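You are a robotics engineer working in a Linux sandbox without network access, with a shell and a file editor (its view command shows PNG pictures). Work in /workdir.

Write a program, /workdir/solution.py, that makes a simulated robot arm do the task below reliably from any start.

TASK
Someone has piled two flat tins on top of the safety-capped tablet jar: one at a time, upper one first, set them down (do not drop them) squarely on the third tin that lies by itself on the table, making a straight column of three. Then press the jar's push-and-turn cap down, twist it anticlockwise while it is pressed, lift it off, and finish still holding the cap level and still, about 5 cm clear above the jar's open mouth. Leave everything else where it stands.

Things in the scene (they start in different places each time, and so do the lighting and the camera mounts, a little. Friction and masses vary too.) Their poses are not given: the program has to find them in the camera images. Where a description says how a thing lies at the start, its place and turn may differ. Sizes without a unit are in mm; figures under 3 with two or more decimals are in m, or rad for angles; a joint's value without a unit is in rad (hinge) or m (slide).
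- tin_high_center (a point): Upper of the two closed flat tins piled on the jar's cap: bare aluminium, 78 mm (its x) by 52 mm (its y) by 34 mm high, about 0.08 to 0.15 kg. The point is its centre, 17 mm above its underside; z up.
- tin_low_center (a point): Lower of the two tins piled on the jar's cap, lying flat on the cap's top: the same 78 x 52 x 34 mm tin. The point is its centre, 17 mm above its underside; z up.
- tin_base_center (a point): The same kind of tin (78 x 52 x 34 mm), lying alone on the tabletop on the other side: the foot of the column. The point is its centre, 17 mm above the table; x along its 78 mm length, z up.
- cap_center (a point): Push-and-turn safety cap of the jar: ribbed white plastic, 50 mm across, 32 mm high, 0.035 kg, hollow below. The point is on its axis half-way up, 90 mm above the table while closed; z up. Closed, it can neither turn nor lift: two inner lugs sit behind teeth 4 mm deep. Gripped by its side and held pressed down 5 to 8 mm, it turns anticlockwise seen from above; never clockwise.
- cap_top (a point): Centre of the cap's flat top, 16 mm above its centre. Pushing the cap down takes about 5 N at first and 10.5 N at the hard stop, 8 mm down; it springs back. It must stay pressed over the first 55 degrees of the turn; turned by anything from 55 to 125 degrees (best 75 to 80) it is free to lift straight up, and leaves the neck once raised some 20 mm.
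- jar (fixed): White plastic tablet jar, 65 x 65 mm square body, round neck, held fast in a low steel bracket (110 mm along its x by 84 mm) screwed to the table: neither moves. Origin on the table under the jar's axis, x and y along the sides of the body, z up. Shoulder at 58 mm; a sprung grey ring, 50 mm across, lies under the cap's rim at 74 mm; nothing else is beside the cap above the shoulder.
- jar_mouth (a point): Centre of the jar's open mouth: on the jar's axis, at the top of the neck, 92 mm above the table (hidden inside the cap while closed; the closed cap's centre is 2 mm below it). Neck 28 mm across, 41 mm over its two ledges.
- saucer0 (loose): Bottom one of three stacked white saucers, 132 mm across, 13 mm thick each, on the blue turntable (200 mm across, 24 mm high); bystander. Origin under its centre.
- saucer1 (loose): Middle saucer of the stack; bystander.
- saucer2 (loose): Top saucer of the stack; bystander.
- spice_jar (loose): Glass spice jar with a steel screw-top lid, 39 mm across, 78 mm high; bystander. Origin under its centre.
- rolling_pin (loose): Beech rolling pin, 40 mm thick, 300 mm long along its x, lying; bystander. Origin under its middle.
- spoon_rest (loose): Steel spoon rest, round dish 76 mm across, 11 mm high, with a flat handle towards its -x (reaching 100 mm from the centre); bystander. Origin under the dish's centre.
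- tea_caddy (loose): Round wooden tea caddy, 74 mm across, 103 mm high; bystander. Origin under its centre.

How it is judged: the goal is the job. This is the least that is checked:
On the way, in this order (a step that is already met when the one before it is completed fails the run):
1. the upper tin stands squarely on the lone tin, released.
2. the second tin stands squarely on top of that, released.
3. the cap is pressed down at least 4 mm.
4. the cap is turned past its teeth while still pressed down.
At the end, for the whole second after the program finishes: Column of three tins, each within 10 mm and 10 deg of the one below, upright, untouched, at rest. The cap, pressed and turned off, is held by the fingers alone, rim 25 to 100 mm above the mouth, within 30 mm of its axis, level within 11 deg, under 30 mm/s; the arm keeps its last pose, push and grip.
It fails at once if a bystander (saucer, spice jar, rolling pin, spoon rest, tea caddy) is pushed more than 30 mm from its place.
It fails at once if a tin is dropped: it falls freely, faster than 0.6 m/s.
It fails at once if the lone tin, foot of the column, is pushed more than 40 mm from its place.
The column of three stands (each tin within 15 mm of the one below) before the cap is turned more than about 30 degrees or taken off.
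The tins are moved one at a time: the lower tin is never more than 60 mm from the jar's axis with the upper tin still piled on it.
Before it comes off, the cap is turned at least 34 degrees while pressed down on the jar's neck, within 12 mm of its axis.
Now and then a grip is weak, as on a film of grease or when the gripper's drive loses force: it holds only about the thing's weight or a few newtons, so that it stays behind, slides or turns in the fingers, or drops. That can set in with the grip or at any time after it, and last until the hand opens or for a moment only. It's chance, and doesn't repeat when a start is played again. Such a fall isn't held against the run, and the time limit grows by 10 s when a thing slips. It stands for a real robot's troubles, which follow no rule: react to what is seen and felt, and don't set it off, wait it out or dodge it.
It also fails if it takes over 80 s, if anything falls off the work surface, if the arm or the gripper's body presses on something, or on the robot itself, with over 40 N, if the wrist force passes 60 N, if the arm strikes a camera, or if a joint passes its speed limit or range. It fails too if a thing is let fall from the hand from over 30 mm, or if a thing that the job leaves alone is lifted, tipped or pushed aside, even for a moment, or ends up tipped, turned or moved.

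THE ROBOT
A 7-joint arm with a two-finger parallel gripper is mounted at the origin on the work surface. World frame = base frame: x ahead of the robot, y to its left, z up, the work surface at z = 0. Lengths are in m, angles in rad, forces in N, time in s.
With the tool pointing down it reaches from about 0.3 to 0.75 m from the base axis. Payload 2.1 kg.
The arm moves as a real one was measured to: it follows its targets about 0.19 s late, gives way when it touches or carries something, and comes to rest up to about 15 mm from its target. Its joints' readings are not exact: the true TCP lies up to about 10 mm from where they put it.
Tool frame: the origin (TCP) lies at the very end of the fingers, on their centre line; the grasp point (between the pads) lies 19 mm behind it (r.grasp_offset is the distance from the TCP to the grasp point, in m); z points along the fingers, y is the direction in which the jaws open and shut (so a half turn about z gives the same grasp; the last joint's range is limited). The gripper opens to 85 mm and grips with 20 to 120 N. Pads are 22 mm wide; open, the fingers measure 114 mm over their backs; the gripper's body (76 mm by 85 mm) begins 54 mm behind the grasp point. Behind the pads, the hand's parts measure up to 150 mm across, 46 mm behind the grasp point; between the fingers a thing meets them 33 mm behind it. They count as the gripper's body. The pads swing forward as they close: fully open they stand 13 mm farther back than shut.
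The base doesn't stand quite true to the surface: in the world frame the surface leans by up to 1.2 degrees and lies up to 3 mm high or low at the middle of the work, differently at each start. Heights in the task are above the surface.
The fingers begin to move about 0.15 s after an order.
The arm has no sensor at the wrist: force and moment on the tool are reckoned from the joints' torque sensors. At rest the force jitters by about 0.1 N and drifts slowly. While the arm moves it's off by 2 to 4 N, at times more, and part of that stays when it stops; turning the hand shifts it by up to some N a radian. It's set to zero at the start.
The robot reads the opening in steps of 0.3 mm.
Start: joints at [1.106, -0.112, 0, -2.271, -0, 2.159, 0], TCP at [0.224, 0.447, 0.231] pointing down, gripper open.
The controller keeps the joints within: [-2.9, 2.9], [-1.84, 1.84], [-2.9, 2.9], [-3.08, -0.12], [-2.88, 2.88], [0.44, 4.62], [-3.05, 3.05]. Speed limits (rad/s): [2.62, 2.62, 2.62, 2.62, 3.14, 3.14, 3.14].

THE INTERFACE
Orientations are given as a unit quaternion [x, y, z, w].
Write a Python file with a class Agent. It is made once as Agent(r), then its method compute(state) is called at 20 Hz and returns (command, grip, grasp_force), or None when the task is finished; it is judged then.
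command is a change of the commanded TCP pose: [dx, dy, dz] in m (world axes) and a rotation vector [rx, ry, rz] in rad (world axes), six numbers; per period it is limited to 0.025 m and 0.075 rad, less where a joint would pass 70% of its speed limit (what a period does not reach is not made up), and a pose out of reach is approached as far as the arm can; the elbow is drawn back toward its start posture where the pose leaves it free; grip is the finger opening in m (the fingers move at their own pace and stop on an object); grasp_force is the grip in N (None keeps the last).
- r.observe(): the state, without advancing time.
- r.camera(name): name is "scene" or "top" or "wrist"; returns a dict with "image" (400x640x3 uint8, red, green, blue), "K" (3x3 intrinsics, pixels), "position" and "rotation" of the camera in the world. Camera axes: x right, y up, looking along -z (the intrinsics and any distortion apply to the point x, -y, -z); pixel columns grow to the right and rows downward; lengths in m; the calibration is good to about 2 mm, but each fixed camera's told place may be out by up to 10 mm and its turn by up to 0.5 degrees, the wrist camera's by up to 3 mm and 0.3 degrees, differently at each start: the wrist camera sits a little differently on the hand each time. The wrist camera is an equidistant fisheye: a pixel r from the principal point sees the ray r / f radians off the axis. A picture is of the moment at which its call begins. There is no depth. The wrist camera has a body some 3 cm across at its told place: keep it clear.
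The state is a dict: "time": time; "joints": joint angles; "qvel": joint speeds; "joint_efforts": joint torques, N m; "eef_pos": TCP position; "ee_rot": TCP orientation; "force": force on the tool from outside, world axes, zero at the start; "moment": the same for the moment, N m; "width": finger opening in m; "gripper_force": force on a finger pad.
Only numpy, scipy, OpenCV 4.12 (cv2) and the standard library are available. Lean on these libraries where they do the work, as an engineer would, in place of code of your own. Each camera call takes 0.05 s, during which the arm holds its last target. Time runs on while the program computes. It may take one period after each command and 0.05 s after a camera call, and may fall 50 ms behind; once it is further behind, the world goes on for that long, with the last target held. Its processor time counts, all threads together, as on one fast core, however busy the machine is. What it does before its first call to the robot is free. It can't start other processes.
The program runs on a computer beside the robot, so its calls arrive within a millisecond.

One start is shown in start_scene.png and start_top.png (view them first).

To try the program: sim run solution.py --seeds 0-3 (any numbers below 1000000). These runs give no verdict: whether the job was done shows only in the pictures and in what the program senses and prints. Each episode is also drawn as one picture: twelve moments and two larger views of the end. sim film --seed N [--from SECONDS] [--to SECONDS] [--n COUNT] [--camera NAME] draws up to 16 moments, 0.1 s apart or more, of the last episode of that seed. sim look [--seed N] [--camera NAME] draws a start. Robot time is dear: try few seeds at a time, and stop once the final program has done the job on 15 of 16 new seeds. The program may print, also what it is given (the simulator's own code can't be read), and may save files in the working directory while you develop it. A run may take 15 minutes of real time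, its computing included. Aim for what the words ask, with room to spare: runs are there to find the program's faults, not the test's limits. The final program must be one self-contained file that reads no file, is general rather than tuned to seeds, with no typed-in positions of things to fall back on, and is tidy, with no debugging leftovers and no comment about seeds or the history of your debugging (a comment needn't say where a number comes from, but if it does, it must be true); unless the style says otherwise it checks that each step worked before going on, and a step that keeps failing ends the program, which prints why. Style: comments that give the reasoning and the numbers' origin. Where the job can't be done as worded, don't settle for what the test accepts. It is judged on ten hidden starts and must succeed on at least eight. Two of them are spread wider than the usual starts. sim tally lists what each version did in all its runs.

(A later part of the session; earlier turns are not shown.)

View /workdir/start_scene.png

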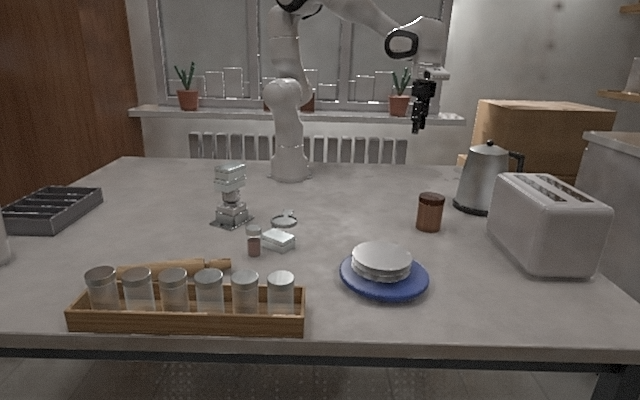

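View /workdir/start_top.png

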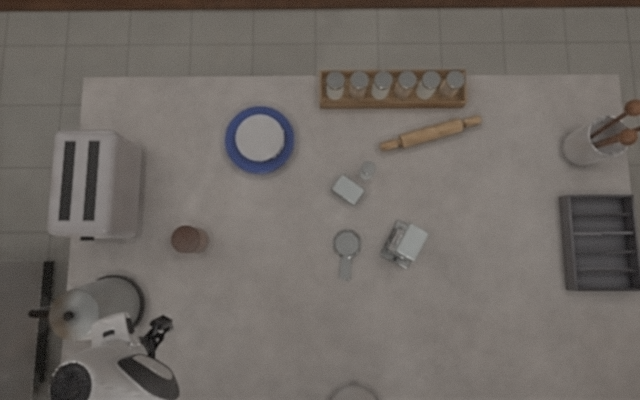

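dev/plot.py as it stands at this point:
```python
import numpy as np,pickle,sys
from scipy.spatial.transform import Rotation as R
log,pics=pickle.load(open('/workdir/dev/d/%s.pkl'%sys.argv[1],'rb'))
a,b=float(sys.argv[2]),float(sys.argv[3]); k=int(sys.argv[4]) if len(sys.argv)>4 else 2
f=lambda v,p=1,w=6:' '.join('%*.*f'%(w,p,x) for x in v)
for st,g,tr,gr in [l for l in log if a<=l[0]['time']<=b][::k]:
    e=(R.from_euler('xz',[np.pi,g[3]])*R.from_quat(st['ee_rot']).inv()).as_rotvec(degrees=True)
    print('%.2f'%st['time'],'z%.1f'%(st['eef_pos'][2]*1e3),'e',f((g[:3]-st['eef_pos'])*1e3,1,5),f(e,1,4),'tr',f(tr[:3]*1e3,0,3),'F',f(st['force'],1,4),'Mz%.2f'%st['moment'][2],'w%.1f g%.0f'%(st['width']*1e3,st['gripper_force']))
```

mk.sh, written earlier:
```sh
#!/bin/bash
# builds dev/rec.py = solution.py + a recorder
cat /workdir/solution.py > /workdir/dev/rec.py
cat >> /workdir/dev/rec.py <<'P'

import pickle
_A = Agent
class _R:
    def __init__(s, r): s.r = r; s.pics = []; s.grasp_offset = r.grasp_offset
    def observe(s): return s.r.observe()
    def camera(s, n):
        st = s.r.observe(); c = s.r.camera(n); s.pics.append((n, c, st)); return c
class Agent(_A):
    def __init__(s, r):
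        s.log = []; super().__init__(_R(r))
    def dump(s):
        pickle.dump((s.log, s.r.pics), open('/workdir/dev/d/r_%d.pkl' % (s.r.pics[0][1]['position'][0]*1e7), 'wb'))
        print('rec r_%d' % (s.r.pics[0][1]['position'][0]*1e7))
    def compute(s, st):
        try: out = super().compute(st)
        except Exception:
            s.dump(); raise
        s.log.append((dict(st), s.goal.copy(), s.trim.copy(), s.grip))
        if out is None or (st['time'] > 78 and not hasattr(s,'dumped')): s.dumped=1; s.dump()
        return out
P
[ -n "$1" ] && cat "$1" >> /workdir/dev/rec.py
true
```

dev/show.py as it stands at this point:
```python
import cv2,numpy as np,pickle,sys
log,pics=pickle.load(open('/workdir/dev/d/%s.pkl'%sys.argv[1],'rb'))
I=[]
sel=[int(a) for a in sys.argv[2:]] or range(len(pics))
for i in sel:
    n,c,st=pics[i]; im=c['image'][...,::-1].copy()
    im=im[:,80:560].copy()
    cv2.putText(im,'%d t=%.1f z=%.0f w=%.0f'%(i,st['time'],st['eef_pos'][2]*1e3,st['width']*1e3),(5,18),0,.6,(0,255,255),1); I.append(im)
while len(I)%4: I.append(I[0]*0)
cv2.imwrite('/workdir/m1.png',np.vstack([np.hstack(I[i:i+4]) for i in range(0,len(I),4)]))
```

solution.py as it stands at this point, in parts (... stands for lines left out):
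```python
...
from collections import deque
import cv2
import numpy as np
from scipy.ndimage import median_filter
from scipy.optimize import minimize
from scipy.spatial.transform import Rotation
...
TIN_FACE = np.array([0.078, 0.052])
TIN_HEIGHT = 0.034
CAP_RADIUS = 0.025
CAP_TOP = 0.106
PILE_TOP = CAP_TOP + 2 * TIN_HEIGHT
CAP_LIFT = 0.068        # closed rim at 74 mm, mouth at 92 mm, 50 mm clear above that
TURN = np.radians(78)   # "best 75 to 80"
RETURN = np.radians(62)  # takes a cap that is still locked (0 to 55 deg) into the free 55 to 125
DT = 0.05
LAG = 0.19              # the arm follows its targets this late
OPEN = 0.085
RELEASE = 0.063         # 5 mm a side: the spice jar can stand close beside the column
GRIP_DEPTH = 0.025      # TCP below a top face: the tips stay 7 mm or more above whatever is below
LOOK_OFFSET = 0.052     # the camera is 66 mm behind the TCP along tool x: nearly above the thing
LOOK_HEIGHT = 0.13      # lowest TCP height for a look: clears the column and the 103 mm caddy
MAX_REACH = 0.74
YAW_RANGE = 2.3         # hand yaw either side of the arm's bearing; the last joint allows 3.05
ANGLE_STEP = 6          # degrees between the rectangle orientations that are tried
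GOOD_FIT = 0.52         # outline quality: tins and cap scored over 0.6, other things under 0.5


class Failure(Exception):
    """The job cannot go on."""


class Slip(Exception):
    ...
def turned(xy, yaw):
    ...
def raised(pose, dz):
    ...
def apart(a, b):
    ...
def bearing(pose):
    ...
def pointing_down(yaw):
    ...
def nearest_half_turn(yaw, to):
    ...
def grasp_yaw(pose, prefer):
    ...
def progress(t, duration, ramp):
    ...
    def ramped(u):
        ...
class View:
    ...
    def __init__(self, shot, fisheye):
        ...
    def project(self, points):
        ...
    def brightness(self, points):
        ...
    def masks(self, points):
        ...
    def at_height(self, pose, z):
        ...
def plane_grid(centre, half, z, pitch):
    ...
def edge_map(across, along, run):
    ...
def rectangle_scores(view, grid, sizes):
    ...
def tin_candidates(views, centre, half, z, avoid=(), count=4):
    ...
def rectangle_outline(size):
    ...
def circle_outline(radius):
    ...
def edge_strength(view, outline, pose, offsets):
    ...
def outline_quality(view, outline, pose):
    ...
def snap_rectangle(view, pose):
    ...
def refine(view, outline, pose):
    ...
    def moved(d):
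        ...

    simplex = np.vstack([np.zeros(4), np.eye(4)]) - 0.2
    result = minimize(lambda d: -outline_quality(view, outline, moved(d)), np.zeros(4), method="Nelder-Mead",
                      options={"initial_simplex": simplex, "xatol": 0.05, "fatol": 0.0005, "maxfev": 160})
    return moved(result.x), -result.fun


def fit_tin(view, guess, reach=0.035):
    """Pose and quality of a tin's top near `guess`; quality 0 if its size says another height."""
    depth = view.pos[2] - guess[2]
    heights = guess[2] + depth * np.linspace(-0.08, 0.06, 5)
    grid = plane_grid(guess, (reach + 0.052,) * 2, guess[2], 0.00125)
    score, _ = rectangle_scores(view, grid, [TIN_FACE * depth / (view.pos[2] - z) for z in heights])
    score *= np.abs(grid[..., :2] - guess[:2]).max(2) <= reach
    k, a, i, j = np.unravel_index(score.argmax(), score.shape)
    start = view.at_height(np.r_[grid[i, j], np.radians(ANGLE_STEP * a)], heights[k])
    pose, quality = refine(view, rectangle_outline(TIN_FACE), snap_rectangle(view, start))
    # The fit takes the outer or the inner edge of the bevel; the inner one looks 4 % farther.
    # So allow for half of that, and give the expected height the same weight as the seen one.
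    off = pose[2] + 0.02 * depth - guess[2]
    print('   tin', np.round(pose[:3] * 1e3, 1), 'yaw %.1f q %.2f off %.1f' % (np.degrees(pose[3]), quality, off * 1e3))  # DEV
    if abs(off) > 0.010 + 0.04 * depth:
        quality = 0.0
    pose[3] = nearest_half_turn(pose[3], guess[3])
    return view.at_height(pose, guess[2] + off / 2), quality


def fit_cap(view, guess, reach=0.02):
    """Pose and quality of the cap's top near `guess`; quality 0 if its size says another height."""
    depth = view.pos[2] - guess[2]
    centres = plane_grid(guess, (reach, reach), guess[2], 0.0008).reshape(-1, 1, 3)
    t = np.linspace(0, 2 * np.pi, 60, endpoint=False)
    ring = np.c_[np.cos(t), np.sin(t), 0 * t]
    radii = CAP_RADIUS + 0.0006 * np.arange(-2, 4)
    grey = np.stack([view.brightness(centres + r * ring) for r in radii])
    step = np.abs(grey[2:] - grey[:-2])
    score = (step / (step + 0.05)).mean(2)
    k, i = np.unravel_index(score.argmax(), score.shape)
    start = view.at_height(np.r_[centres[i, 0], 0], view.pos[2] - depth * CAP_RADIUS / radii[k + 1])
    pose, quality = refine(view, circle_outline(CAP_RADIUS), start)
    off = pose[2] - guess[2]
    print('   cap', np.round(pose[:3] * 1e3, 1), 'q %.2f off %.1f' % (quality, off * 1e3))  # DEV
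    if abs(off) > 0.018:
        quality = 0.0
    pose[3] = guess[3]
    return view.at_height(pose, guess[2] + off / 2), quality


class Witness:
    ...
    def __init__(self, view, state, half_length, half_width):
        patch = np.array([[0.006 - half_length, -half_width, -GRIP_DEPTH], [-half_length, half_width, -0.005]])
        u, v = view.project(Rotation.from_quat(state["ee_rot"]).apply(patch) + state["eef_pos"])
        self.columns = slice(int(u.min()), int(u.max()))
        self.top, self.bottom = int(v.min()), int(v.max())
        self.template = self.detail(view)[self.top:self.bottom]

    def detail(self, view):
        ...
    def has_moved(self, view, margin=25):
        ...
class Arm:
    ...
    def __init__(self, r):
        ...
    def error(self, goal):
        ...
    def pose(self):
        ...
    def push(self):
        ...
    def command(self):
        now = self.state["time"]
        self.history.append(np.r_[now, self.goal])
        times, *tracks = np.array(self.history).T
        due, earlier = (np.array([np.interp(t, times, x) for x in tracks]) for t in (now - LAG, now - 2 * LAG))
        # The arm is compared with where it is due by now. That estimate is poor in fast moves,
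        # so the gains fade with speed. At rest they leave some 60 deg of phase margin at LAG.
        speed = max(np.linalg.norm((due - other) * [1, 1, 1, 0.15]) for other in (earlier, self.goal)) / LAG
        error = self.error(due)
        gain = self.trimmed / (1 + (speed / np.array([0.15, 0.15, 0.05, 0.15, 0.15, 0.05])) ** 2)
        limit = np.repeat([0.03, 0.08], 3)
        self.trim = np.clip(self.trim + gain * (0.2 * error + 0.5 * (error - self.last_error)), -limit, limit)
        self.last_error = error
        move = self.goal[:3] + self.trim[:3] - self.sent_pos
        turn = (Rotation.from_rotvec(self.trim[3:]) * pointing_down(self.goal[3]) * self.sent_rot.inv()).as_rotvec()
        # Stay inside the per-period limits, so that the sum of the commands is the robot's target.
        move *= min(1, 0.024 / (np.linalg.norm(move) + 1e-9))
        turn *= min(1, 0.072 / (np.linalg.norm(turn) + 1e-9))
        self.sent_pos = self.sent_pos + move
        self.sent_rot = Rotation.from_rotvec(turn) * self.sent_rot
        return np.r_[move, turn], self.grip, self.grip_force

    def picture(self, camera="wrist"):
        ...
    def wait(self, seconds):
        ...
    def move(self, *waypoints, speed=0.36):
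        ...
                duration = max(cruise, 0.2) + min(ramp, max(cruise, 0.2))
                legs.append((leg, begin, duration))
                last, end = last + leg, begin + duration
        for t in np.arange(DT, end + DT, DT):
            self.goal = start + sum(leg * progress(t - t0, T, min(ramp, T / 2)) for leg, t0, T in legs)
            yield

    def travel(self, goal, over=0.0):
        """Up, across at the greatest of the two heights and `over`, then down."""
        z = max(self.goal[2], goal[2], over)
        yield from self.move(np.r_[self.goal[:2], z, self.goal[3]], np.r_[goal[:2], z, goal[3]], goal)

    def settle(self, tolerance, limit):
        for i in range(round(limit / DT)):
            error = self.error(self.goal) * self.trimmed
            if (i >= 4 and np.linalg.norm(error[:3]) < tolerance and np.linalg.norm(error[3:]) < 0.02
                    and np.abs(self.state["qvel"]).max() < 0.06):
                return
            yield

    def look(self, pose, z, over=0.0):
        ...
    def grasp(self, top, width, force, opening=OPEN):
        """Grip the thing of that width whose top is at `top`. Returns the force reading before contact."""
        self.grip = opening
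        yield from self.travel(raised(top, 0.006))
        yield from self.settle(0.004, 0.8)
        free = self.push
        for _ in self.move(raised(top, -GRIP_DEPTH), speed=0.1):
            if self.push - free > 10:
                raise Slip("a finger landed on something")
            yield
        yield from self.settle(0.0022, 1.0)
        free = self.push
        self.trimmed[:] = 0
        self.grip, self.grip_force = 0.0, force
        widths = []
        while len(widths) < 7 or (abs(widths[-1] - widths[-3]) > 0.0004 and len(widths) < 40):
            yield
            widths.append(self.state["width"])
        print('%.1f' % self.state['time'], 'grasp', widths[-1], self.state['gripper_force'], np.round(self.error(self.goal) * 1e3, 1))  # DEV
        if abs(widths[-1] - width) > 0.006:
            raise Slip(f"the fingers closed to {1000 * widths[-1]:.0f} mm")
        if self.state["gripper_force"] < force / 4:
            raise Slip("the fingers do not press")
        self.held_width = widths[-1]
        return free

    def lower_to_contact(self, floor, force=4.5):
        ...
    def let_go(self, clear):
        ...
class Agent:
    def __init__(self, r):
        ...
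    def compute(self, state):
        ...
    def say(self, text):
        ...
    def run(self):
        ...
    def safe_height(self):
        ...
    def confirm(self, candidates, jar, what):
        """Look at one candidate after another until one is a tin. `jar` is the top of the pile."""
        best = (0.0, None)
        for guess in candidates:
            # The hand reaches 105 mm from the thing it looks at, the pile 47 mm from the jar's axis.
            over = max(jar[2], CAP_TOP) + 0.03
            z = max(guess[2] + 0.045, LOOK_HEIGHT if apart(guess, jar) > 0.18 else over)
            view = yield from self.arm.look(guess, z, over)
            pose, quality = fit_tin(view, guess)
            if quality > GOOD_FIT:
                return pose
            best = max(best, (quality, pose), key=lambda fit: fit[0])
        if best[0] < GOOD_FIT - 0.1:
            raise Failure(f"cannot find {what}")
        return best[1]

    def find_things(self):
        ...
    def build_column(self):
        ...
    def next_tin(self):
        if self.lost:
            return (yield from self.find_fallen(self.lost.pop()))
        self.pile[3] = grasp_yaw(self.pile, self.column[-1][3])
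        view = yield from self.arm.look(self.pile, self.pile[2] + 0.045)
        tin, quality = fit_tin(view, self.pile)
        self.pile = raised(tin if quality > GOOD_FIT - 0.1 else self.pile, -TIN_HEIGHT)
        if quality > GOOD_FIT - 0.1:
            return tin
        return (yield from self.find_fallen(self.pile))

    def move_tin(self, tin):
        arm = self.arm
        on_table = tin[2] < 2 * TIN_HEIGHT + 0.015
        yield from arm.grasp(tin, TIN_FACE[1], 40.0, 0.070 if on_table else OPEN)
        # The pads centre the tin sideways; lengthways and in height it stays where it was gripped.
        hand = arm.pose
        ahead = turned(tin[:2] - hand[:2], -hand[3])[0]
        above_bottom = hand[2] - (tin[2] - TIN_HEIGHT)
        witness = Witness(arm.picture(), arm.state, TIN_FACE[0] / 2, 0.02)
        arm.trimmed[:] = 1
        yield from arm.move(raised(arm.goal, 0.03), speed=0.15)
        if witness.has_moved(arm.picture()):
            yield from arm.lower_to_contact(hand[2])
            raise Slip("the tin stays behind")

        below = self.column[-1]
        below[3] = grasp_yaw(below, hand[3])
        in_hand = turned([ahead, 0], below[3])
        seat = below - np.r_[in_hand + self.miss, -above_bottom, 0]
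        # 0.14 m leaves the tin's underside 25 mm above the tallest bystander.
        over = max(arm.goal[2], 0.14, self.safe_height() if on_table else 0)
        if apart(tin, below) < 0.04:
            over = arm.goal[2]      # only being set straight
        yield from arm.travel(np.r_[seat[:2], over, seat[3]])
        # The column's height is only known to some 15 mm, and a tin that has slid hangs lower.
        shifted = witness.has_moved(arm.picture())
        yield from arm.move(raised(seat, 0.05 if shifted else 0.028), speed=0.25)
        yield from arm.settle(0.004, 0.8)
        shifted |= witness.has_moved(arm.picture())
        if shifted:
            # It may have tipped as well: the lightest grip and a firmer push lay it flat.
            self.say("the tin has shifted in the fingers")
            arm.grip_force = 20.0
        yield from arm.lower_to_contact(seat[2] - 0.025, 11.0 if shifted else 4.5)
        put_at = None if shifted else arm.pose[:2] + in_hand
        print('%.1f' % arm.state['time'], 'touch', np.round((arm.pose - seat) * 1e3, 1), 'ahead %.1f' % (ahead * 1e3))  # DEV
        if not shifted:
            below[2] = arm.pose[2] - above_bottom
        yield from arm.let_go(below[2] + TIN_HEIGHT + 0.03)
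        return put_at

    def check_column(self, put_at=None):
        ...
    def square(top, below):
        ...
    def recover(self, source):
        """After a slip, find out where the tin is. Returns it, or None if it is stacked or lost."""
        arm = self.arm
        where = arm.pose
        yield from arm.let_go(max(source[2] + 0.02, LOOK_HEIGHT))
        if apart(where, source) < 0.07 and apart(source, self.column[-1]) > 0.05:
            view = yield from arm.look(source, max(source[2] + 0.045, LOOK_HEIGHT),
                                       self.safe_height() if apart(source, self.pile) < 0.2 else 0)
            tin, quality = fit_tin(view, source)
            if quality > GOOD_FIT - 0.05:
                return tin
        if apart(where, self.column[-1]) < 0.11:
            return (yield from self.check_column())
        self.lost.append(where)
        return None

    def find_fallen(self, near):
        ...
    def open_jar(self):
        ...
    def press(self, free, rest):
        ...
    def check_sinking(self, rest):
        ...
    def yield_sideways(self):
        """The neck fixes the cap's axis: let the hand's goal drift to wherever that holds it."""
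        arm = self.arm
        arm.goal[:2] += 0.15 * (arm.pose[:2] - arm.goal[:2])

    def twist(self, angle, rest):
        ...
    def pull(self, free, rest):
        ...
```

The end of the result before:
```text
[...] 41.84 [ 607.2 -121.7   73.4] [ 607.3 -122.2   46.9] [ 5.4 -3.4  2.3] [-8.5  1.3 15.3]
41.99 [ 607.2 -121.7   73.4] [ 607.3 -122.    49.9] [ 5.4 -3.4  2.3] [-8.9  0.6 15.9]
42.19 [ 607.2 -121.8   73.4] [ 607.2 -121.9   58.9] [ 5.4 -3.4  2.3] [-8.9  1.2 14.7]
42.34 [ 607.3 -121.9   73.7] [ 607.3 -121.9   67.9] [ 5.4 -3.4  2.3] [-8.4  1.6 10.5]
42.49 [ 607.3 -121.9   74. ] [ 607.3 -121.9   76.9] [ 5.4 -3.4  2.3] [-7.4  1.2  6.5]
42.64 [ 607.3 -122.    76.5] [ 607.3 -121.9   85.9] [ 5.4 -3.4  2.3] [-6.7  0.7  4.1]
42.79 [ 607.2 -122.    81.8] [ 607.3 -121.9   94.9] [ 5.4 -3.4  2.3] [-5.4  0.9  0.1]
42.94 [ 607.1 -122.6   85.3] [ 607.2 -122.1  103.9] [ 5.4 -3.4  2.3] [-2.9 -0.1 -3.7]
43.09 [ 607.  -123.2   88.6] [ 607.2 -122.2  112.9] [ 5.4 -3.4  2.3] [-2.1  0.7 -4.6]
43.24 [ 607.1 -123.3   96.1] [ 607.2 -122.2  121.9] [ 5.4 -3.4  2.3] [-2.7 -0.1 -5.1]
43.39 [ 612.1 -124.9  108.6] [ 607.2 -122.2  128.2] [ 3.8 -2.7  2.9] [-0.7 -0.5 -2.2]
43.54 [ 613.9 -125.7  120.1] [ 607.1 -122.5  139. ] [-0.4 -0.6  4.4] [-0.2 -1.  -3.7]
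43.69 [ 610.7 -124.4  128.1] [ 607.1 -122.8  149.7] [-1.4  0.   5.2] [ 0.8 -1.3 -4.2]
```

```bash
cd /workdir; python3 - <<'E'
s=open('solution.py').read()
def rep(a,b,n=1):
    global s
    assert s.count(a)>=1,a
    s=s.replace(a,b)
rep("        arm.goal[:2] += 0.15 * (arm.pose[:2] - arm.goal[:2])\n","        arm.goal[:2] += 0.15 * (arm.pose[:2] - arm.goal[:2])\n        arm.trim[:2] *= 0.85\n")
rep("(0.2 * error + 0.5","(0.16 * error + 0.5")
rep('''        for i in range(round(limit / DT)):
            error = self.error(self.goal) * self.trimmed
            if (i >= 4 and np.linalg.norm(error[:3]) < tolerance and np.linalg.norm(error[3:]) < 0.02
                    and np.abs(self.state["qvel"]).max() < 0.06):
                return
            yield
''','''        """Wait, for `limit` s at most, until the hand is at its goal and not just swinging through."""
        last = self.pose
        for i in range(round(limit / DT)):
            yield
            error = self.error(self.goal)
            speed, last = np.linalg.norm((self.pose - last)[:3]) / DT, self.pose
            if i >= 3 and np.linalg.norm(error[:3]) < tolerance and np.linalg.norm(error[3:]) < 0.02 and speed < 0.012:
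                return
''')
rep('''def fit_tin(''','''def crookedness(view, pose):
    """Brightness change along a tin's outline over that across it; a round dish scores high."""
    xy = np.mgrid[-0.045:0.0451:0.0005, -0.032:0.0321:0.0005].transpose(1, 2, 0)
    grey = view.brightness(np.dstack([turned(xy, pose[3]) + pose[:2], np.full(xy.shape[:2], pose[2])]))
    gx, gy = np.abs(np.gradient(cv2.GaussianBlur(grey, (0, 0), 1.5)))
    out_x, out_y = np.moveaxis(np.abs(xy) - TIN_FACE / 2, 2, 0)
    ends, sides = (abs(out_x) < 0.003) & (out_y < -0.003), (abs(out_y) < 0.003) & (out_x < -0.003)
    return (gy[ends].sum() + gx[sides].sum()) / (gx[ends].sum() + gy[sides].sum() + 1e-9)


def fit_tin(''')
rep("    # The fit takes the outer","    quality -= 0.4 * crookedness(view, pose)\n    # The fit takes the outer")
rep("GOOD_FIT = 0.52         # outline quality: tins and cap scored over 0.6, other things under 0.5",
"GOOD_FIT = 0.5          # fit quality: in trials tins and cap scored over 0.5, other things under\nFAIR_FIT = 0.42         # enough where the thing is expected anyway")
rep("GOOD_FIT - 0.1","FAIR_FIT"); rep("GOOD_FIT - 0.05","FAIR_FIT")
rep('''    if abs(off) > 0.018:
''','''    # The cap's top is plain; the bare neck, which is round too, has a dark mouth.
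    if abs(off) > 0.018 or view.brightness(plane_grid(pose, (0.014, 0.014), pose[2], 0.001)).std() > 0.15:
''')
rep('''    def move_tin(self, tin):
        arm = self.arm
        on_table = tin[2] < 2 * TIN_HEIGHT + 0.015
        yield from arm.grasp(tin, TIN_FACE[1], 40.0, 0.070 if on_table else OPEN)
''','''    def room_for_hand(self, grip):
        """Gap between the hand, gripping at `grip`, and the column and the jar."""
        tin, cap = rectangle_outline(TIN_FACE)[0].reshape(-1, 2), circle_outline(CAP_RADIUS)[0].reshape(-1, 2)
        things = [(top, tin) for top in self.column]
        things.append((self.pile, tin if self.pile[2] > CAP_TOP + TIN_HEIGHT / 2 else cap))
        things.append((np.r_[self.pile[:2], 0.058, 0], 1.7 * cap))     # the jar's square body, as a disc
        gaps = []
        for top, outline in things:
            x, y = np.abs(turned(turned(outline, top[3]) + top[:2] - grip[:2], -grip[3])).T
            # The hand's half sizes at this height above the TCP: pads, links, body, camera.
            up = top[2] - (grip[2] - GRIP_DEPTH)
            half_x = np.interp(up, [0.03, 0.04, 0.065, 0.073, 0.115, 0.12], [0.012, 0.02, 0.02, 0.038, 0.038, 0.085])
            half_y = np.interp(up, [0.025, 0.065], [0.05, 0.075])
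            gaps.append(np.maximum(x - half_x, y - half_y).min())
        return min(gaps)

    def grip_on_table(self, tin):
        """A fallen tin is gripped as near its middle as the things beside it allow."""
        grips = [tin + np.r_[turned([d, 0], tin[3]), 0, 0] for d in (0, 0.012, -0.012, 0.024, -0.024, 0.032, -0.032)]
        grip = max(grips, key=lambda g: min(self.room_for_hand(g), 0.008))
        if self.room_for_hand(grip) < 0:
            raise Failure("the fallen tin lies too near the jar or the column to be gripped")
        return grip

    def move_tin(self, tin):
        """Carry a tin to the column. Returns where its centre was put, if it stayed firm in the fingers."""
        arm = self.arm
        on_table = tin[2] < 1.5 * TIN_HEIGHT
        grip = self.grip_on_table(tin) if on_table else tin
        yield from arm.grasp(grip, TIN_FACE[1], 40.0, 0.070 if on_table else OPEN)
''')
rep("witness = Witness(arm.picture(), arm.state, TIN_FACE[0] / 2, 0.02)","witness = Witness(arm.picture(), arm.state, TIN_FACE[0] / 2 - ahead, 0.02)")
rep('''        if witness.has_moved(arm.picture()):
            yield from arm.lower_to_contact(hand[2])''','''        # Gripped off centre, the tin may hide its end from the camera: then only the opening tells.
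        if ahead > -0.008 and witness.has_moved(arm.picture()):
            yield from arm.lower_to_contact(hand[2])''')
rep("self.top, self.bottom = int(v.min()), int(v.max())","self.top, self.bottom = int(v.min()) - 2, int(v.max()) + 2")
rep('''        yield from self.travel(raised(top, 0.006))
''','''        yield from self.travel(raised(top, 0.006), speed=0.25)
''')
rep("def travel(self, goal, over=0.0):","def travel(self, goal, over=0.0, speed=0.36):")
rep("np.r_[goal[:2], z, goal[3]], goal)","np.r_[goal[:2], z, goal[3]], goal, speed=speed)")
open('solution.py','w').write(s)
E
dev/mk.sh; time sim run dev/rec.py --seeds 20-27 | grep -v 'picture' > o.txt; grep -v 'witness 0' o.txt
```

```text
seed 20: ran (42.78 s, 1.43 s of it while the program computed)
  peaks (forces smoothed over 0.04 s; joint_speed as a share of its limit): {'wrist_N': 18.74, 'joint_speed': 0.55}
  printed:
       tin [589.9 188.6  29.8] yaw 132.8 q 0.62 off 0.6
       tin [ 462.6 -255.9  179.3] yaw 12.9 q 0.67 off 9.1
    11.6 grasp 0.051376 48.96103262901306 [-0.4  1.1 -0.6  3.4 -0.7  2.4]
    16.6 touch [-0.6  0.5  1.8 -7.5] ahead -0.2
       tin [592.2 188.5  62.9] yaw 132.1 q 0.60 off -3.0
     18.6 s  tin 2 is 2.0 mm and 0.7 deg from the one below
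       tin [ 466.6 -254.4  146.5] yaw 14.0 q 0.64 off 5.8
    23.9 grasp 0.051376 47.56235182285309 [-2.3  1.5  0.8 -0.1 -2.4 -2.8]
    28.6 touch [-0.5  0.8  2.6 -1.6] ahead -1.8
       tin [592.  188.1  99.7] yaw 131.6 q 0.66 off -3.1
     30.6 s  tin 3 is 0.3 mm and 0.5 deg from the one below
       cap [ 468.3 -253.2  109.8] q 0.69 off -3.6
    36.0 grasp 0.047658 73.87311272788793 [-1.6 -0.7 -1.2  1.3  2.1 -0.9]
    37.3 pressed 8.4 F 16.2
    39.3 twisted 76.4 [-5.2  0.1 17.7] down 8.2
     41.5 s  done: the cap is off
    rec r_4143278
seed 21: ran (40.72 s, 1.52 s of it while the program computed)
  peaks (forces smoothed over 0.04 s; joint_speed as a share of its limit): {'wrist_N': 23.64, 'joint_speed': 0.53}
  printed:
       tin [544.8 -90.   29.2] yaw 173.3 q 0.80 off 0.0
       tin [450.3 147.2 176.8] yaw 139.0 q 0.85 off 6.7
    10.5 grasp 0.051376 49.97651517391205 [-2.  -1.   0.8 -1.2 -2.9  0.9]
    15.3 touch [ 2.7  0.5 -3.6  3. ] ahead -0.8
       tin [547.8 -89.   69.8] yaw 173.8 q 0.80 off 9.5
     17.3 s  tin 2 is 3.5 mm and 0.5 deg from the one below
       tin [449.4 141.5 136.3] yaw 140.4 q 0.82 off -3.2
    22.6 grasp 0.051376 49.32802140712738 [ 0.  -0.1 -0.4 -0.9  1.1 -2. ]
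    26.4 touch [-0.3 -0.1  6.7  0.1] ahead 0.1
       tin [546.8 -90.8 104. ] yaw 173.6 q 0.80 off 2.8
     28.3 s  tin 3 is 2.0 mm and 0.2 deg from the one below
       cap [449.8 140.1 109.7] q 0.72 off 1.9
    33.8 grasp 0.047996 73.79696794319898 [-2.4 -1.2 -0.5 -2.7  1.7  1.5]
    35.2 pressed 8.2 F 15.5
    37.2 twisted 76.0 [-5.6 -1.6 23.5] down 8.0
     39.4 s  done: the cap is off
    rec r_4511773
seed 22: ran (41.94 s, 1.44 s of it while the program computed)
  peaks (forces smoothed over 0.04 s; joint_speed as a share of its limit): {'wrist_N': 21.12, 'joint_speed': 0.34}
  printed:
       tin [431.3  95.8  20.2] yaw 53.0 q 0.83 off -9.0
       tin [ 505.4 -137.9  167.5] yaw 4.6 q 0.85 off -2.7
    12.2 grasp 0.051376 50.2982622385025 [ 0.   0.4 -0.2  2.   0.5 -1.6]
    16.6 touch [ 0.6 -0.   1.5 -0.4] ahead 0.1
       tin [432.9  94.6  57.5] yaw 52.3 q 0.84 off -3.3
     18.5 s  tin 2 is 1.8 mm and 0.6 deg from the one below
       tin [ 508.8 -136.4  133.7] yaw 7.4 q 0.84 off -1.2
    24.1 grasp 0.051376 49.04109835624695 [-0.1 -0.3 -0.2 -1.1  1.2 -0.5]
    28.2 touch [ 1.5  0.3 -0.7 -0.1] ahead -0.1
       tin [434.4  95.9  94.5] yaw 52.2 q 0.87 off 0.0
     30.2 s  tin 3 is 2.3 mm and 0.1 deg from the one below
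       cap [ 508.8 -132.   107.7] q 0.70 off 3.7
    35.0 grasp 0.048333999999999995 74.32810332677036 [-1.5 -1.9 -1.4 -4.2  3.8  1.2]
    36.4 pressed 8.4 F 14.5
    38.4 twisted 75.8 [-4.7 -1.1 19.6] down 8.2
     40.6 s  done: the cap is off
    rec r_4089109
seed 23: ran (41.43 s, 1.43 s of it while the program computed)
  peaks (forces smoothed over 0.04 s; joint_speed as a share of its limit): {'wrist_N': 19.11, 'joint_speed': 0.6}
  printed:
       tin [ 605.  -138.3   34.1] yaw 22.5 q 0.82 off 4.8
       tin [642.1 198.9 179.5] yaw 143.8 q 0.62 off 9.3
    11.2 grasp 0.051376 49.984352588653564 [-0.  -0.2 -1.3 -1.3  4.9  1.2]
    15.7 touch [ 0.6 -0.3  5.9  4.6] ahead 0.1
       tin [ 605.5 -139.7   70.4] yaw 22.1 q 0.82 off -2.0
     17.6 s  tin 2 is 1.2 mm and 0.4 deg from the one below
       tin [640.5 199.4 141.9] yaw 154.4 q 0.56 off 1.0
    22.8 grasp 0.05103799999999999 49.15158927440643 [-0.2  0.3 -2.1 -2.7  5.6  0.2]
    27.2 touch [ 1.3 -0.7  0.5  3.3] ahead -0.3
       tin [ 607.6 -140.   104.1] yaw 22.4 q 0.81 off -2.8
     29.2 s  tin 3 is 2.0 mm and 0.3 deg from the one below
       cap [642.  201.6 110.9] q 0.65 off -0.3
    34.3 grasp 0.047996 73.70067183219362 [-0.9 -0.9 -1.  -1.8  4.3  0.9]
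    35.9 pressed 11.8 F 13.8
    37.9 twisted 77.2 [-6.8  1.4 18.3] down 11.7
     40.1 s  done: the cap is off
    rec r_4101871
seed 24: ran (57.77 s, 1.92 s of it while the program computed)
  peaks (forces smoothed over 0.04 s; joint_speed as a share of its limit): {'wrist_N': 18.45, 'joint_speed': 0.6}
  printed:
       tin [454.7 242.2  23.5] yaw 108.6 q 0.79 off -5.8
       tin [ 549.4 -236.3  163. ] yaw 165.2 q 0.84 off -7.2
    13.1 grasp 0.051376 50.39969623088837 [ 0.1 -0.3 -0.1 -0.6 -0.3 -0.8]
       witness 1 0.79 0.79
       witness 1 0.83 0.83
    18.1 touch [ 0.3 -0.4  6.2 -5.3] ahead 0.2
       tin [453.1 238.6  60.8] yaw 107.5 q 0.79 off -6.5
     20.1 s  tin 2 is 3.3 mm and 1.1 deg from the one below
       tin [ 552.  -235.2  129.5] yaw 161.9 q 0.82 off -3.1
    25.4 grasp 0.051376 49.28259551525116 [-1.6  0.5  1.2  0.5  0.5 -0.3]
       witness -3 0.72 0.83
     27.5 s  slip: the tin stays behind
       tin [ 550.3 -239.8  130.3] yaw 161.5 q 0.83 off -0.8
    33.1 grasp 0.051376 49.3937748670578 [-1.3  0.4  0.3  1.2  2.  -0.2]
    38.2 touch [ 1.6  0.5 -2.2  1.6] ahead -1.4
       tin [453.9 242.3  99.8] yaw 107.7 q 0.80 off 0.5
     40.2 s  tin 3 is 3.0 mm and 0.3 deg from the one below
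       cap [ 553.5 -232.6  101.2] q 0.69 off 0.4
    45.3 grasp 0.04867199999999999 73.79060670733452 [-4.8 -0.9 -0.7  2.9  9.6 -5.5]
     46.2 s  slip: the fingers slide down the cap
       cap [ 553.8 -232.2  101.2] q 0.70 off 0.2
    50.9 grasp 0.04867199999999999 73.36647322566932 [-4.2 -0.5 -1.1  4.2 10.2 -3.7]
    52.3 pressed 8.4 F 15.9
    54.3 twisted 76.4 [-5.   2.2 13.7] down 8.6
     56.5 s  done: the cap is off
    rec r_4014147
seed 25: ran (43.52 s, 1.12 s of it while the program computed)
  peaks (forces smoothed over 0.04 s; joint_speed as a share of its limit): {'wrist_N': 21.23, 'joint_speed': 0.56}
  printed:
       tin [ 571.5 -221.7   26. ] yaw 80.1 q 0.81 off -3.3
       tin [517.2  38.6 176. ] yaw 171.9 q 0.81 off 5.8
    12.2 grasp 0.051376 50.067835450172424 [-0.   0.6 -0.4  2.2  0.  -0.7]
    17.0 touch [-1.2  0.9  6.9  2.1] ahead -0.1
       tin [ 577.5 -223.6   62.6] yaw 80.0 q 0.81 off -6.7
     18.9 s  tin 2 is 5.6 mm and 0.1 deg from the one below
       tin [515.9  40.2 131.7] yaw 173.9 q 0.77 off -7.3
    25.0 grasp 0.051376 49.361257553100586 [ 0.1 -0.1 -0.7 -0.7 -0.1 -0.6]
    29.5 touch [-0.6  0.1 -3.7  2. ] ahead 0.1
       tin [ 575.8 -224.6  101.7] yaw 79.9 q 0.83 off 2.0
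     31.3 s  tin 3 is 1.0 mm and 0.1 deg from the one below
       cap [515.   47.7 108. ] q 0.74 off 2.8
    36.7 grasp 0.048333999999999995 75.28182576778818 [ 1.5 -3.9 -2.8 -2.4 -1.6 -2.2]
    38.1 pressed 8.3 F 17.2
    40.1 twisted 77.1 [-6.5 -0.9 21.3] down 8.2
     42.2 s  done: the cap is off
    rec r_4228127
seed 26: ran (44.73 s, 1.48 s of it while the program computed)
  peaks (forces smoothed over 0.04 s; joint_speed as a share of its limit): {'wrist_N': 16.38, 'joint_speed': 0.46}
  printed:
       tin [ 658.  -191.2   25. ] yaw 110.3 q 0.64 off -4.1
       tin [604.2  16.4 167.1] yaw 10.2 q 0.80 off -3.1
    12.9 grasp 0.051376 49.117682576179504 [-1.6 -0.3 -0.1  0.1  0.7  0.9]
    17.7 touch [-0.9  0.9  2.9  0.4] ahead -1.7
       tin [ 656.7 -191.4   61.6] yaw 110.3 q 0.71 off -3.2
     19.7 s  tin 2 is 1.4 mm and 0.0 deg from the one below
       tin [601.1  18.9 135.7] yaw 16.1 q 0.80 off 1.0
    25.7 grasp 0.051376 49.0785813331604 [ 0.2 -0.2 -0.5  0.3 -0.4 -0. ]
    30.5 touch [-0.3 -0.1 -5.9 -0. ] ahead 0.2
       tin [ 657.  -189.4  102.9] yaw 110.6 q 0.68 off 9.8
     32.4 s  tin 3 is 0.9 mm and 0.3 deg from the one below
       cap [595.9  15.5 105.9] q 0.74 off 0.9
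    37.7 grasp 0.047996 75.18037308007479 [-2.5  0.6 -0.7  1.8  3.7 -0.7]
    39.2 pressed 8.4 F 15.7
    41.2 twisted 77.5 [ 1.2 -1.1 12.2] down 8.1
       witness -1 0.80 0.80
     43.4 s  done: the cap is off
    rec r_4340429
seed 27: ran (44.03 s, 1.48 s of it while the program computed)
  peaks (forces smoothed over 0.04 s; joint_speed as a share of its limit): {'wrist_N': 20.56, 'joint_speed': 0.48}
  printed:
       tin [489.8 139.9  27.4] yaw -1.8 q 0.59 off -1.9
       tin [ 675.5 -175.3  170.2] yaw 1.0 q 0.70 off -0.0
    12.3 grasp 0.051376 50.68550169467926 [-1.7  0.4  0.5  0.2  2.5 -5.4]
    17.0 touch [1.5 0.7 0.6 0.7] ahead -1.7
       tin [491.2 140.4  66.6] yaw -2.0 q 0.55 off 3.1
     19.0 s  tin 2 is 1.7 mm and 0.2 deg from the one below
       tin [ 677.4 -175.8  140. ] yaw -2.0 q 0.71 off 3.8
    25.1 grasp 0.051376 49.0714305639267 [-3.   0.8  0.2  1.2  4.1  0.1]
    29.4 touch [ 2.8  1.3  1.4 -1. ] ahead -3.0
       tin [495.3 141.6  99.5] yaw -2.6 q 0.63 off 0.3
     31.4 s  tin 3 is 4.1 mm and 0.6 deg from the one below
       cap [ 675.1 -173.7  107.4] q 0.73 off -0.5
    37.1 grasp 0.048333999999999995 72.39535538479686 [-2.4  0.6 -0.5  0.8  5.3 -4.2]
    38.5 pressed 8.5 F 16.0
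    40.5 twisted 77.1 [-8.6  4.7 18.7] down 8.6
     42.7 s  done: the cap is off
    rec r_3932779
8 run

real	3m47.416s
user	0m0.032s
sys	0m0.012s
```

```bash
cd /workdir; python3 dev/plot.py r_4014147 25.2 28 2; python3 dev/plot.py r_4014147 45 46.5 2; echo; python3 dev/plot.py r_4101871 34.3 36 2; cat > dev/ends.py <<'E'
import cv2,numpy as np,sys,glob,os
I=[]
for s in sys.argv[1:]:
    f=max(glob.glob('/workdir/pics/film_*_%s.png'%s),key=os.path.getmtime); im=cv2.imread(f)
    a=cv2.resize(im[450+40:450+160,900+70:900+230],(320,240),interpolation=cv2.INTER_CUBIC); b=cv2.resize(im[675:1125,:600],(320,240),interpolation=cv2.INTER_AREA)
    t=np.hstack([a,b]); cv2.putText(t,s,(5,20),0,.7,(0,255,255),2); I.append(t)
while len(I)%3: I.append(I[0]*0)
cv2.imwrite('/workdir/m1.png',np.vstack([np.hstack(I[i:i+3]) for i in range(0,len(I),3)]))
E
python3 dev/show.py r_4014147 10 11 12 13 14 15 16 17; cp m1.png m2.png; python3 dev/ends.py 20 21 22 23 24 25 26 27
```

View /workdir/m1.png

View /workdir/m2.png

```text
25.23 z108.2 e  -1.3   0.6   1.6  0.0 -0.0 -0.0 tr   4  -5   3 F  1.0  2.0  0.0 Mz-0.36 w65.9 g0
25.33 z108.2 e  -1.4   0.3   1.6  0.0 -0.0 -0.0 tr   4  -5   3 F  1.7  1.8 -0.1 Mz-0.29 w51.4 g42
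25.43 z108.6 e  -1.6   0.5   1.5  0.0  0.0 -0.0 tr   3  -5   3 F  1.5  1.3 -1.8 Mz-0.26 w51.4 g49
25.58 z108.6 e  -1.5   0.5   9.1  0.0  0.0 -0.0 tr   3  -4   4 F  1.4  1.7 -0.1 Mz-0.28 w51.4 g49
25.68 z108.6 e  -1.5   0.5  23.3  0.0  0.0 -0.0 tr   3  -4   4 F  1.1  1.5 -1.7 Mz-0.27 w51.7 g15
25.78 z110.6 e  -2.2   0.9  28.9  0.1  0.2 -0.0 tr   2  -4   5 F  1.1  1.5 -1.6 Mz-0.27 w51.7 g14
25.88 z117.6 e  -4.3   1.7  20.4  0.4  0.7 -0.0 tr   0  -3   6 F  1.4  0.6 -1.2 Mz-0.16 w51.4 g50
26.03 z131.9 e  -5.1   1.7   2.7  0.4  1.1 -0.0 tr  -1  -3   6 F -0.5  2.0 -0.9 Mz-0.22 w51.4 g50
26.13 z137.1 e  -4.2   1.3  -6.0  0.4  1.1 -0.0 tr  -2  -3   6 F  0.8  1.7  0.3 Mz-0.28 w51.4 g50
26.23 z137.1 e  -2.8   0.9  -9.6  0.3  0.8 -0.0 tr  -2  -3   6 F  0.5  1.5 -0.4 Mz-0.23 w51.4 g50
26.33 z135.5 e  -1.0   0.4 -11.4  0.2  0.6 -0.0 tr  -2  -3   6 F  1.5  1.2 -0.5 Mz-0.25 w51.4 g50
26.43 z133.0 e   0.3  -0.1 -12.5  0.1  0.3 -0.0 tr  -1  -3   6 F  1.3  1.1 -0.6 Mz-0.24 w51.4 g50
26.53 z129.8 e   1.3  -0.6 -12.7 -0.0  0.0 -0.0 tr  -1  -3   6 F  0.5  1.4 -0.3 Mz-0.21 w51.4 g50
26.63 z126.2 e   2.4  -1.1 -12.6 -0.1 -0.3 -0.0 tr   1  -4   6 F  0.5  1.3 -1.0 Mz-0.19 w51.4 g50
26.73 z122.6 e   3.6  -1.6 -12.5 -0.3 -0.6 -0.0 tr   2  -5   6 F  1.1  0.6 -0.2 Mz-0.12 w51.4 g50
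26.83 z119.4 e   4.2  -1.8 -12.8 -0.3 -0.8  0.0 tr   4  -5   6 F  0.7  1.1 -0.9 Mz-0.19 w51.4 g50
26.93 z116.4 e   3.1  -1.2 -13.3 -0.3 -0.7  0.0 tr   4  -5   6 F  0.2  1.2 -0.6 Mz-0.18 w51.4 g50
27.03 z113.2 e   1.5  -0.4 -13.7 -0.2 -0.4  0.0 tr   4  -5   6 F -0.2  1.3 -0.7 Mz-0.18 w51.4 g51
27.13 z111.9 e   0.1   0.1 -15.8 -0.1 -0.2  0.0 tr   4  -5   6 F -0.8  1.4  3.3 Mz-0.13 w51.4 g51
27.23 z112.1 e  -0.7   0.3 -19.5 -0.0 -0.0  0.0 tr   4  -5   6 F -1.0  1.4  3.2 Mz-0.12 w51.4 g51
27.33 z111.4 e  -0.8   0.3 -22.3 -0.0  0.0  0.0 tr   4  -5   6 F -0.9  2.2  3.9 Mz-0.22 w51.4 g51
27.43 z109.7 e  -0.8   0.3 -24.1 -0.0  0.1  0.0 tr   4  -5   6 F -1.4  2.1  5.2 Mz-0.17 w51.4 g51
27.53 z107.6 e  -0.8   0.3 -22.1 -0.0  0.1  0.0 tr   4  -5   6 F -1.5  1.5  7.1 Mz-0.10 w51.4 g51
27.63 z106.1 e  -0.9   0.2   0.0 -0.0  0.1  0.0 tr   4  -5   6 F -1.8  1.5  7.8 Mz-0.07 w51.4 g52
27.73 z103.0 e  -0.7   0.4   3.4  0.0  0.1  0.0 tr   4  -5   5 F -0.0  0.6 -0.0 Mz-0.06 w62.5 g0
27.83 z102.3 e  -0.6   0.4  11.5  0.1  0.1  0.0 tr   3  -5   7 F -0.3  0.9  1.0 Mz-0.10 w62.9 g0
27.93 z104.4 e  -2.0   0.9  27.3  0.2  0.3 -0.0 tr   3  -4   7 F -1.2  1.2 -0.2 Mz-0.11 w62.9 g0
45.02 z74.8 e  -0.6  -0.1   1.2  0.0 -0.0 -0.2 tr   5  -5   3 F -0.4  1.7  0.8 Mz0.01 w72.7 g0
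45.12 z74.8 e  -0.6   0.1   1.2  0.0  0.0 -0.2 tr   5  -5   3 F  0.5  2.2  1.5 Mz-0.02 w58.5 g1
45.22 z76.7 e  -4.9  -0.9  -0.7  0.2  0.5 -0.4 tr   5  -5   3 F -0.1  1.0  1.3 Mz0.06 w48.7 g74
45.32 z76.7 e  -4.8  -0.9  -2.2  0.2  0.5 -0.3 tr   5  -5   3 F -0.6  1.8  1.0 Mz0.12 w48.7 g74
45.42 z76.6 e  -4.8  -0.9  -5.1  0.1  0.6 -0.3 tr   5  -5   3 F  0.4  1.0 -0.2 Mz0.08 w49.7 g30
45.52 z76.6 e  -4.7  -0.8  -8.1  0.1  0.6 -0.3 tr   5  -5   3 F  0.6  1.1  0.5 Mz0.06 w51.0 g1
45.62 z76.5 e  -4.7  -0.8 -11.0  0.1  0.6 -0.2 tr   5  -5   3 F  0.8  0.9  1.1 Mz0.05 w51.4 g1
45.72 z75.9 e  -4.7  -0.8 -13.3  0.1  0.6 -0.2 tr   5  -5   3 F  0.4  1.5  0.9 Mz0.09 w51.4 g1
45.82 z74.0 e  -4.7  -0.8 -14.5  0.1  0.6 -0.2 tr   5  -5   3 F  0.3  1.5  1.1 Mz0.12 w51.4 g1
45.92 z71.0 e  -4.8  -0.8 -14.5  0.1  0.5 -0.2 tr   5  -5   3 F  0.8  0.6  1.7 Mz0.07 w51.4 g1
46.02 z67.6 e  -4.8  -0.8 -14.1  0.1  0.5 -0.2 tr   5  -5   3 F  0.5  0.7  0.9 Mz0.10 w51.4 g1
46.12 z64.1 e  -4.8  -0.8 -13.6  0.1  0.5 -0.2 tr   5  -5   3 F  0.9  1.1  0.9 Mz0.06 w51.4 g1
46.22 z61.2 e  -4.9  -0.8 -10.7  0.1  0.5 -0.2 tr   5  -5   3 F -0.7  2.2  4.6 Mz0.05 w50.0 g40
46.32 z61.0 e  -4.9  -0.7   0.0  0.1  0.5 -0.2 tr   5  -5   3 F -0.6  2.4  5.1 Mz0.04 w50.0 g40
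46.42 z60.0 e  -3.8  -0.3   1.2  0.1  0.4 -0.2 tr   5  -4   3 F -0.3  0.9 -0.3 Mz0.02 w62.2 g0

34.33 z87.1 e  -0.9  -0.9  -4.0 -0.1  0.2  0.0 tr   5   2   3 F -1.2 -1.6 -0.2 Mz0.13 w48.0 g74
34.42 z87.0 e  -0.9  -0.9  -7.0 -0.1  0.2  0.0 tr   5   2   3 F -1.1 -1.5 -0.1 Mz0.13 w48.0 g74
34.52 z87.0 e  -0.9  -0.9 -10.0 -0.1  0.2  0.1 tr   5   2   3 F -1.3 -1.4  0.6 Mz0.16 w48.0 g74
34.62 z87.0 e  -0.8  -0.9 -12.9 -0.1  0.2  0.1 tr   5   2   3 F -1.5 -1.7  2.2 Mz0.16 w48.0 g74
34.73 z86.7 e  -0.8  -0.8 -15.7 -0.1  0.2  0.0 tr   5   2   3 F -1.2 -1.1  0.8 Mz0.21 w48.0 g56
34.83 z84.9 e  -0.5  -1.2 -16.9 -0.1  0.2  0.0 tr   5   2   3 F -0.9 -0.9  1.1 Mz0.17 w49.7 g3
34.92 z81.5 e  -0.5  -1.0 -16.5 -0.1  0.1  0.1 tr   5   2   3 F -1.8 -2.3  6.9 Mz0.20 w48.0 g71
35.02 z81.0 e  -0.5  -1.0 -18.9 -0.1  0.1  0.1 tr   5   2   3 F -2.1 -2.7  7.5 Mz0.16 w48.0 g71
35.12 z80.9 e  -0.5  -1.0 -21.9 -0.1  0.1  0.1 tr   5   2   3 F -2.2 -2.6  7.8 Mz0.19 w48.0 g71
35.23 z80.2 e  -0.6  -1.1 -24.2 -0.0  0.1  0.0 tr   5   2   3 F -2.9 -2.6  8.5 Mz0.25 w48.0 g71
35.33 z78.7 e  -0.6  -1.1 -25.7 -0.0  0.1  0.0 tr   5   2   3 F -3.4 -3.1  9.4 Mz0.32 w48.0 g71
35.42 z77.1 e  -0.6  -1.1 -27.0 -0.0  0.1  0.0 tr   5   2   3 F -4.3 -2.8  9.7 Mz0.37 w48.0 g71
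35.52 z75.6 e  -0.6  -1.1 -28.6 -0.0  0.1  0.0 tr   5   2   3 F -4.7 -2.9  9.8 Mz0.38 w48.0 g71
35.62 z75.3 e  -0.7  -1.2 -29.8 -0.0  0.1  0.0 tr   5   2   3 F -6.5 -3.1 13.2 Mz0.43 w48.0 g72
35.73 z75.3 e  -0.7  -1.2 -29.8 -0.0  0.1  0.0 tr   5   2   3 F -6.4 -3.2 13.6 Mz0.44 w48.0 g72
35.83 z75.3 e  -0.7  -1.2 -29.7  0.0  0.1  0.0 tr   5   2   3 F -6.3 -3.4 13.8 Mz0.43 w48.0 g72
35.92 z75.3 e  -0.5  -0.9 -29.7  0.0  0.1  0.3 tr   4   2   3 F -6.4 -3.4 13.9 Mz0.44 w48.0 g72
```

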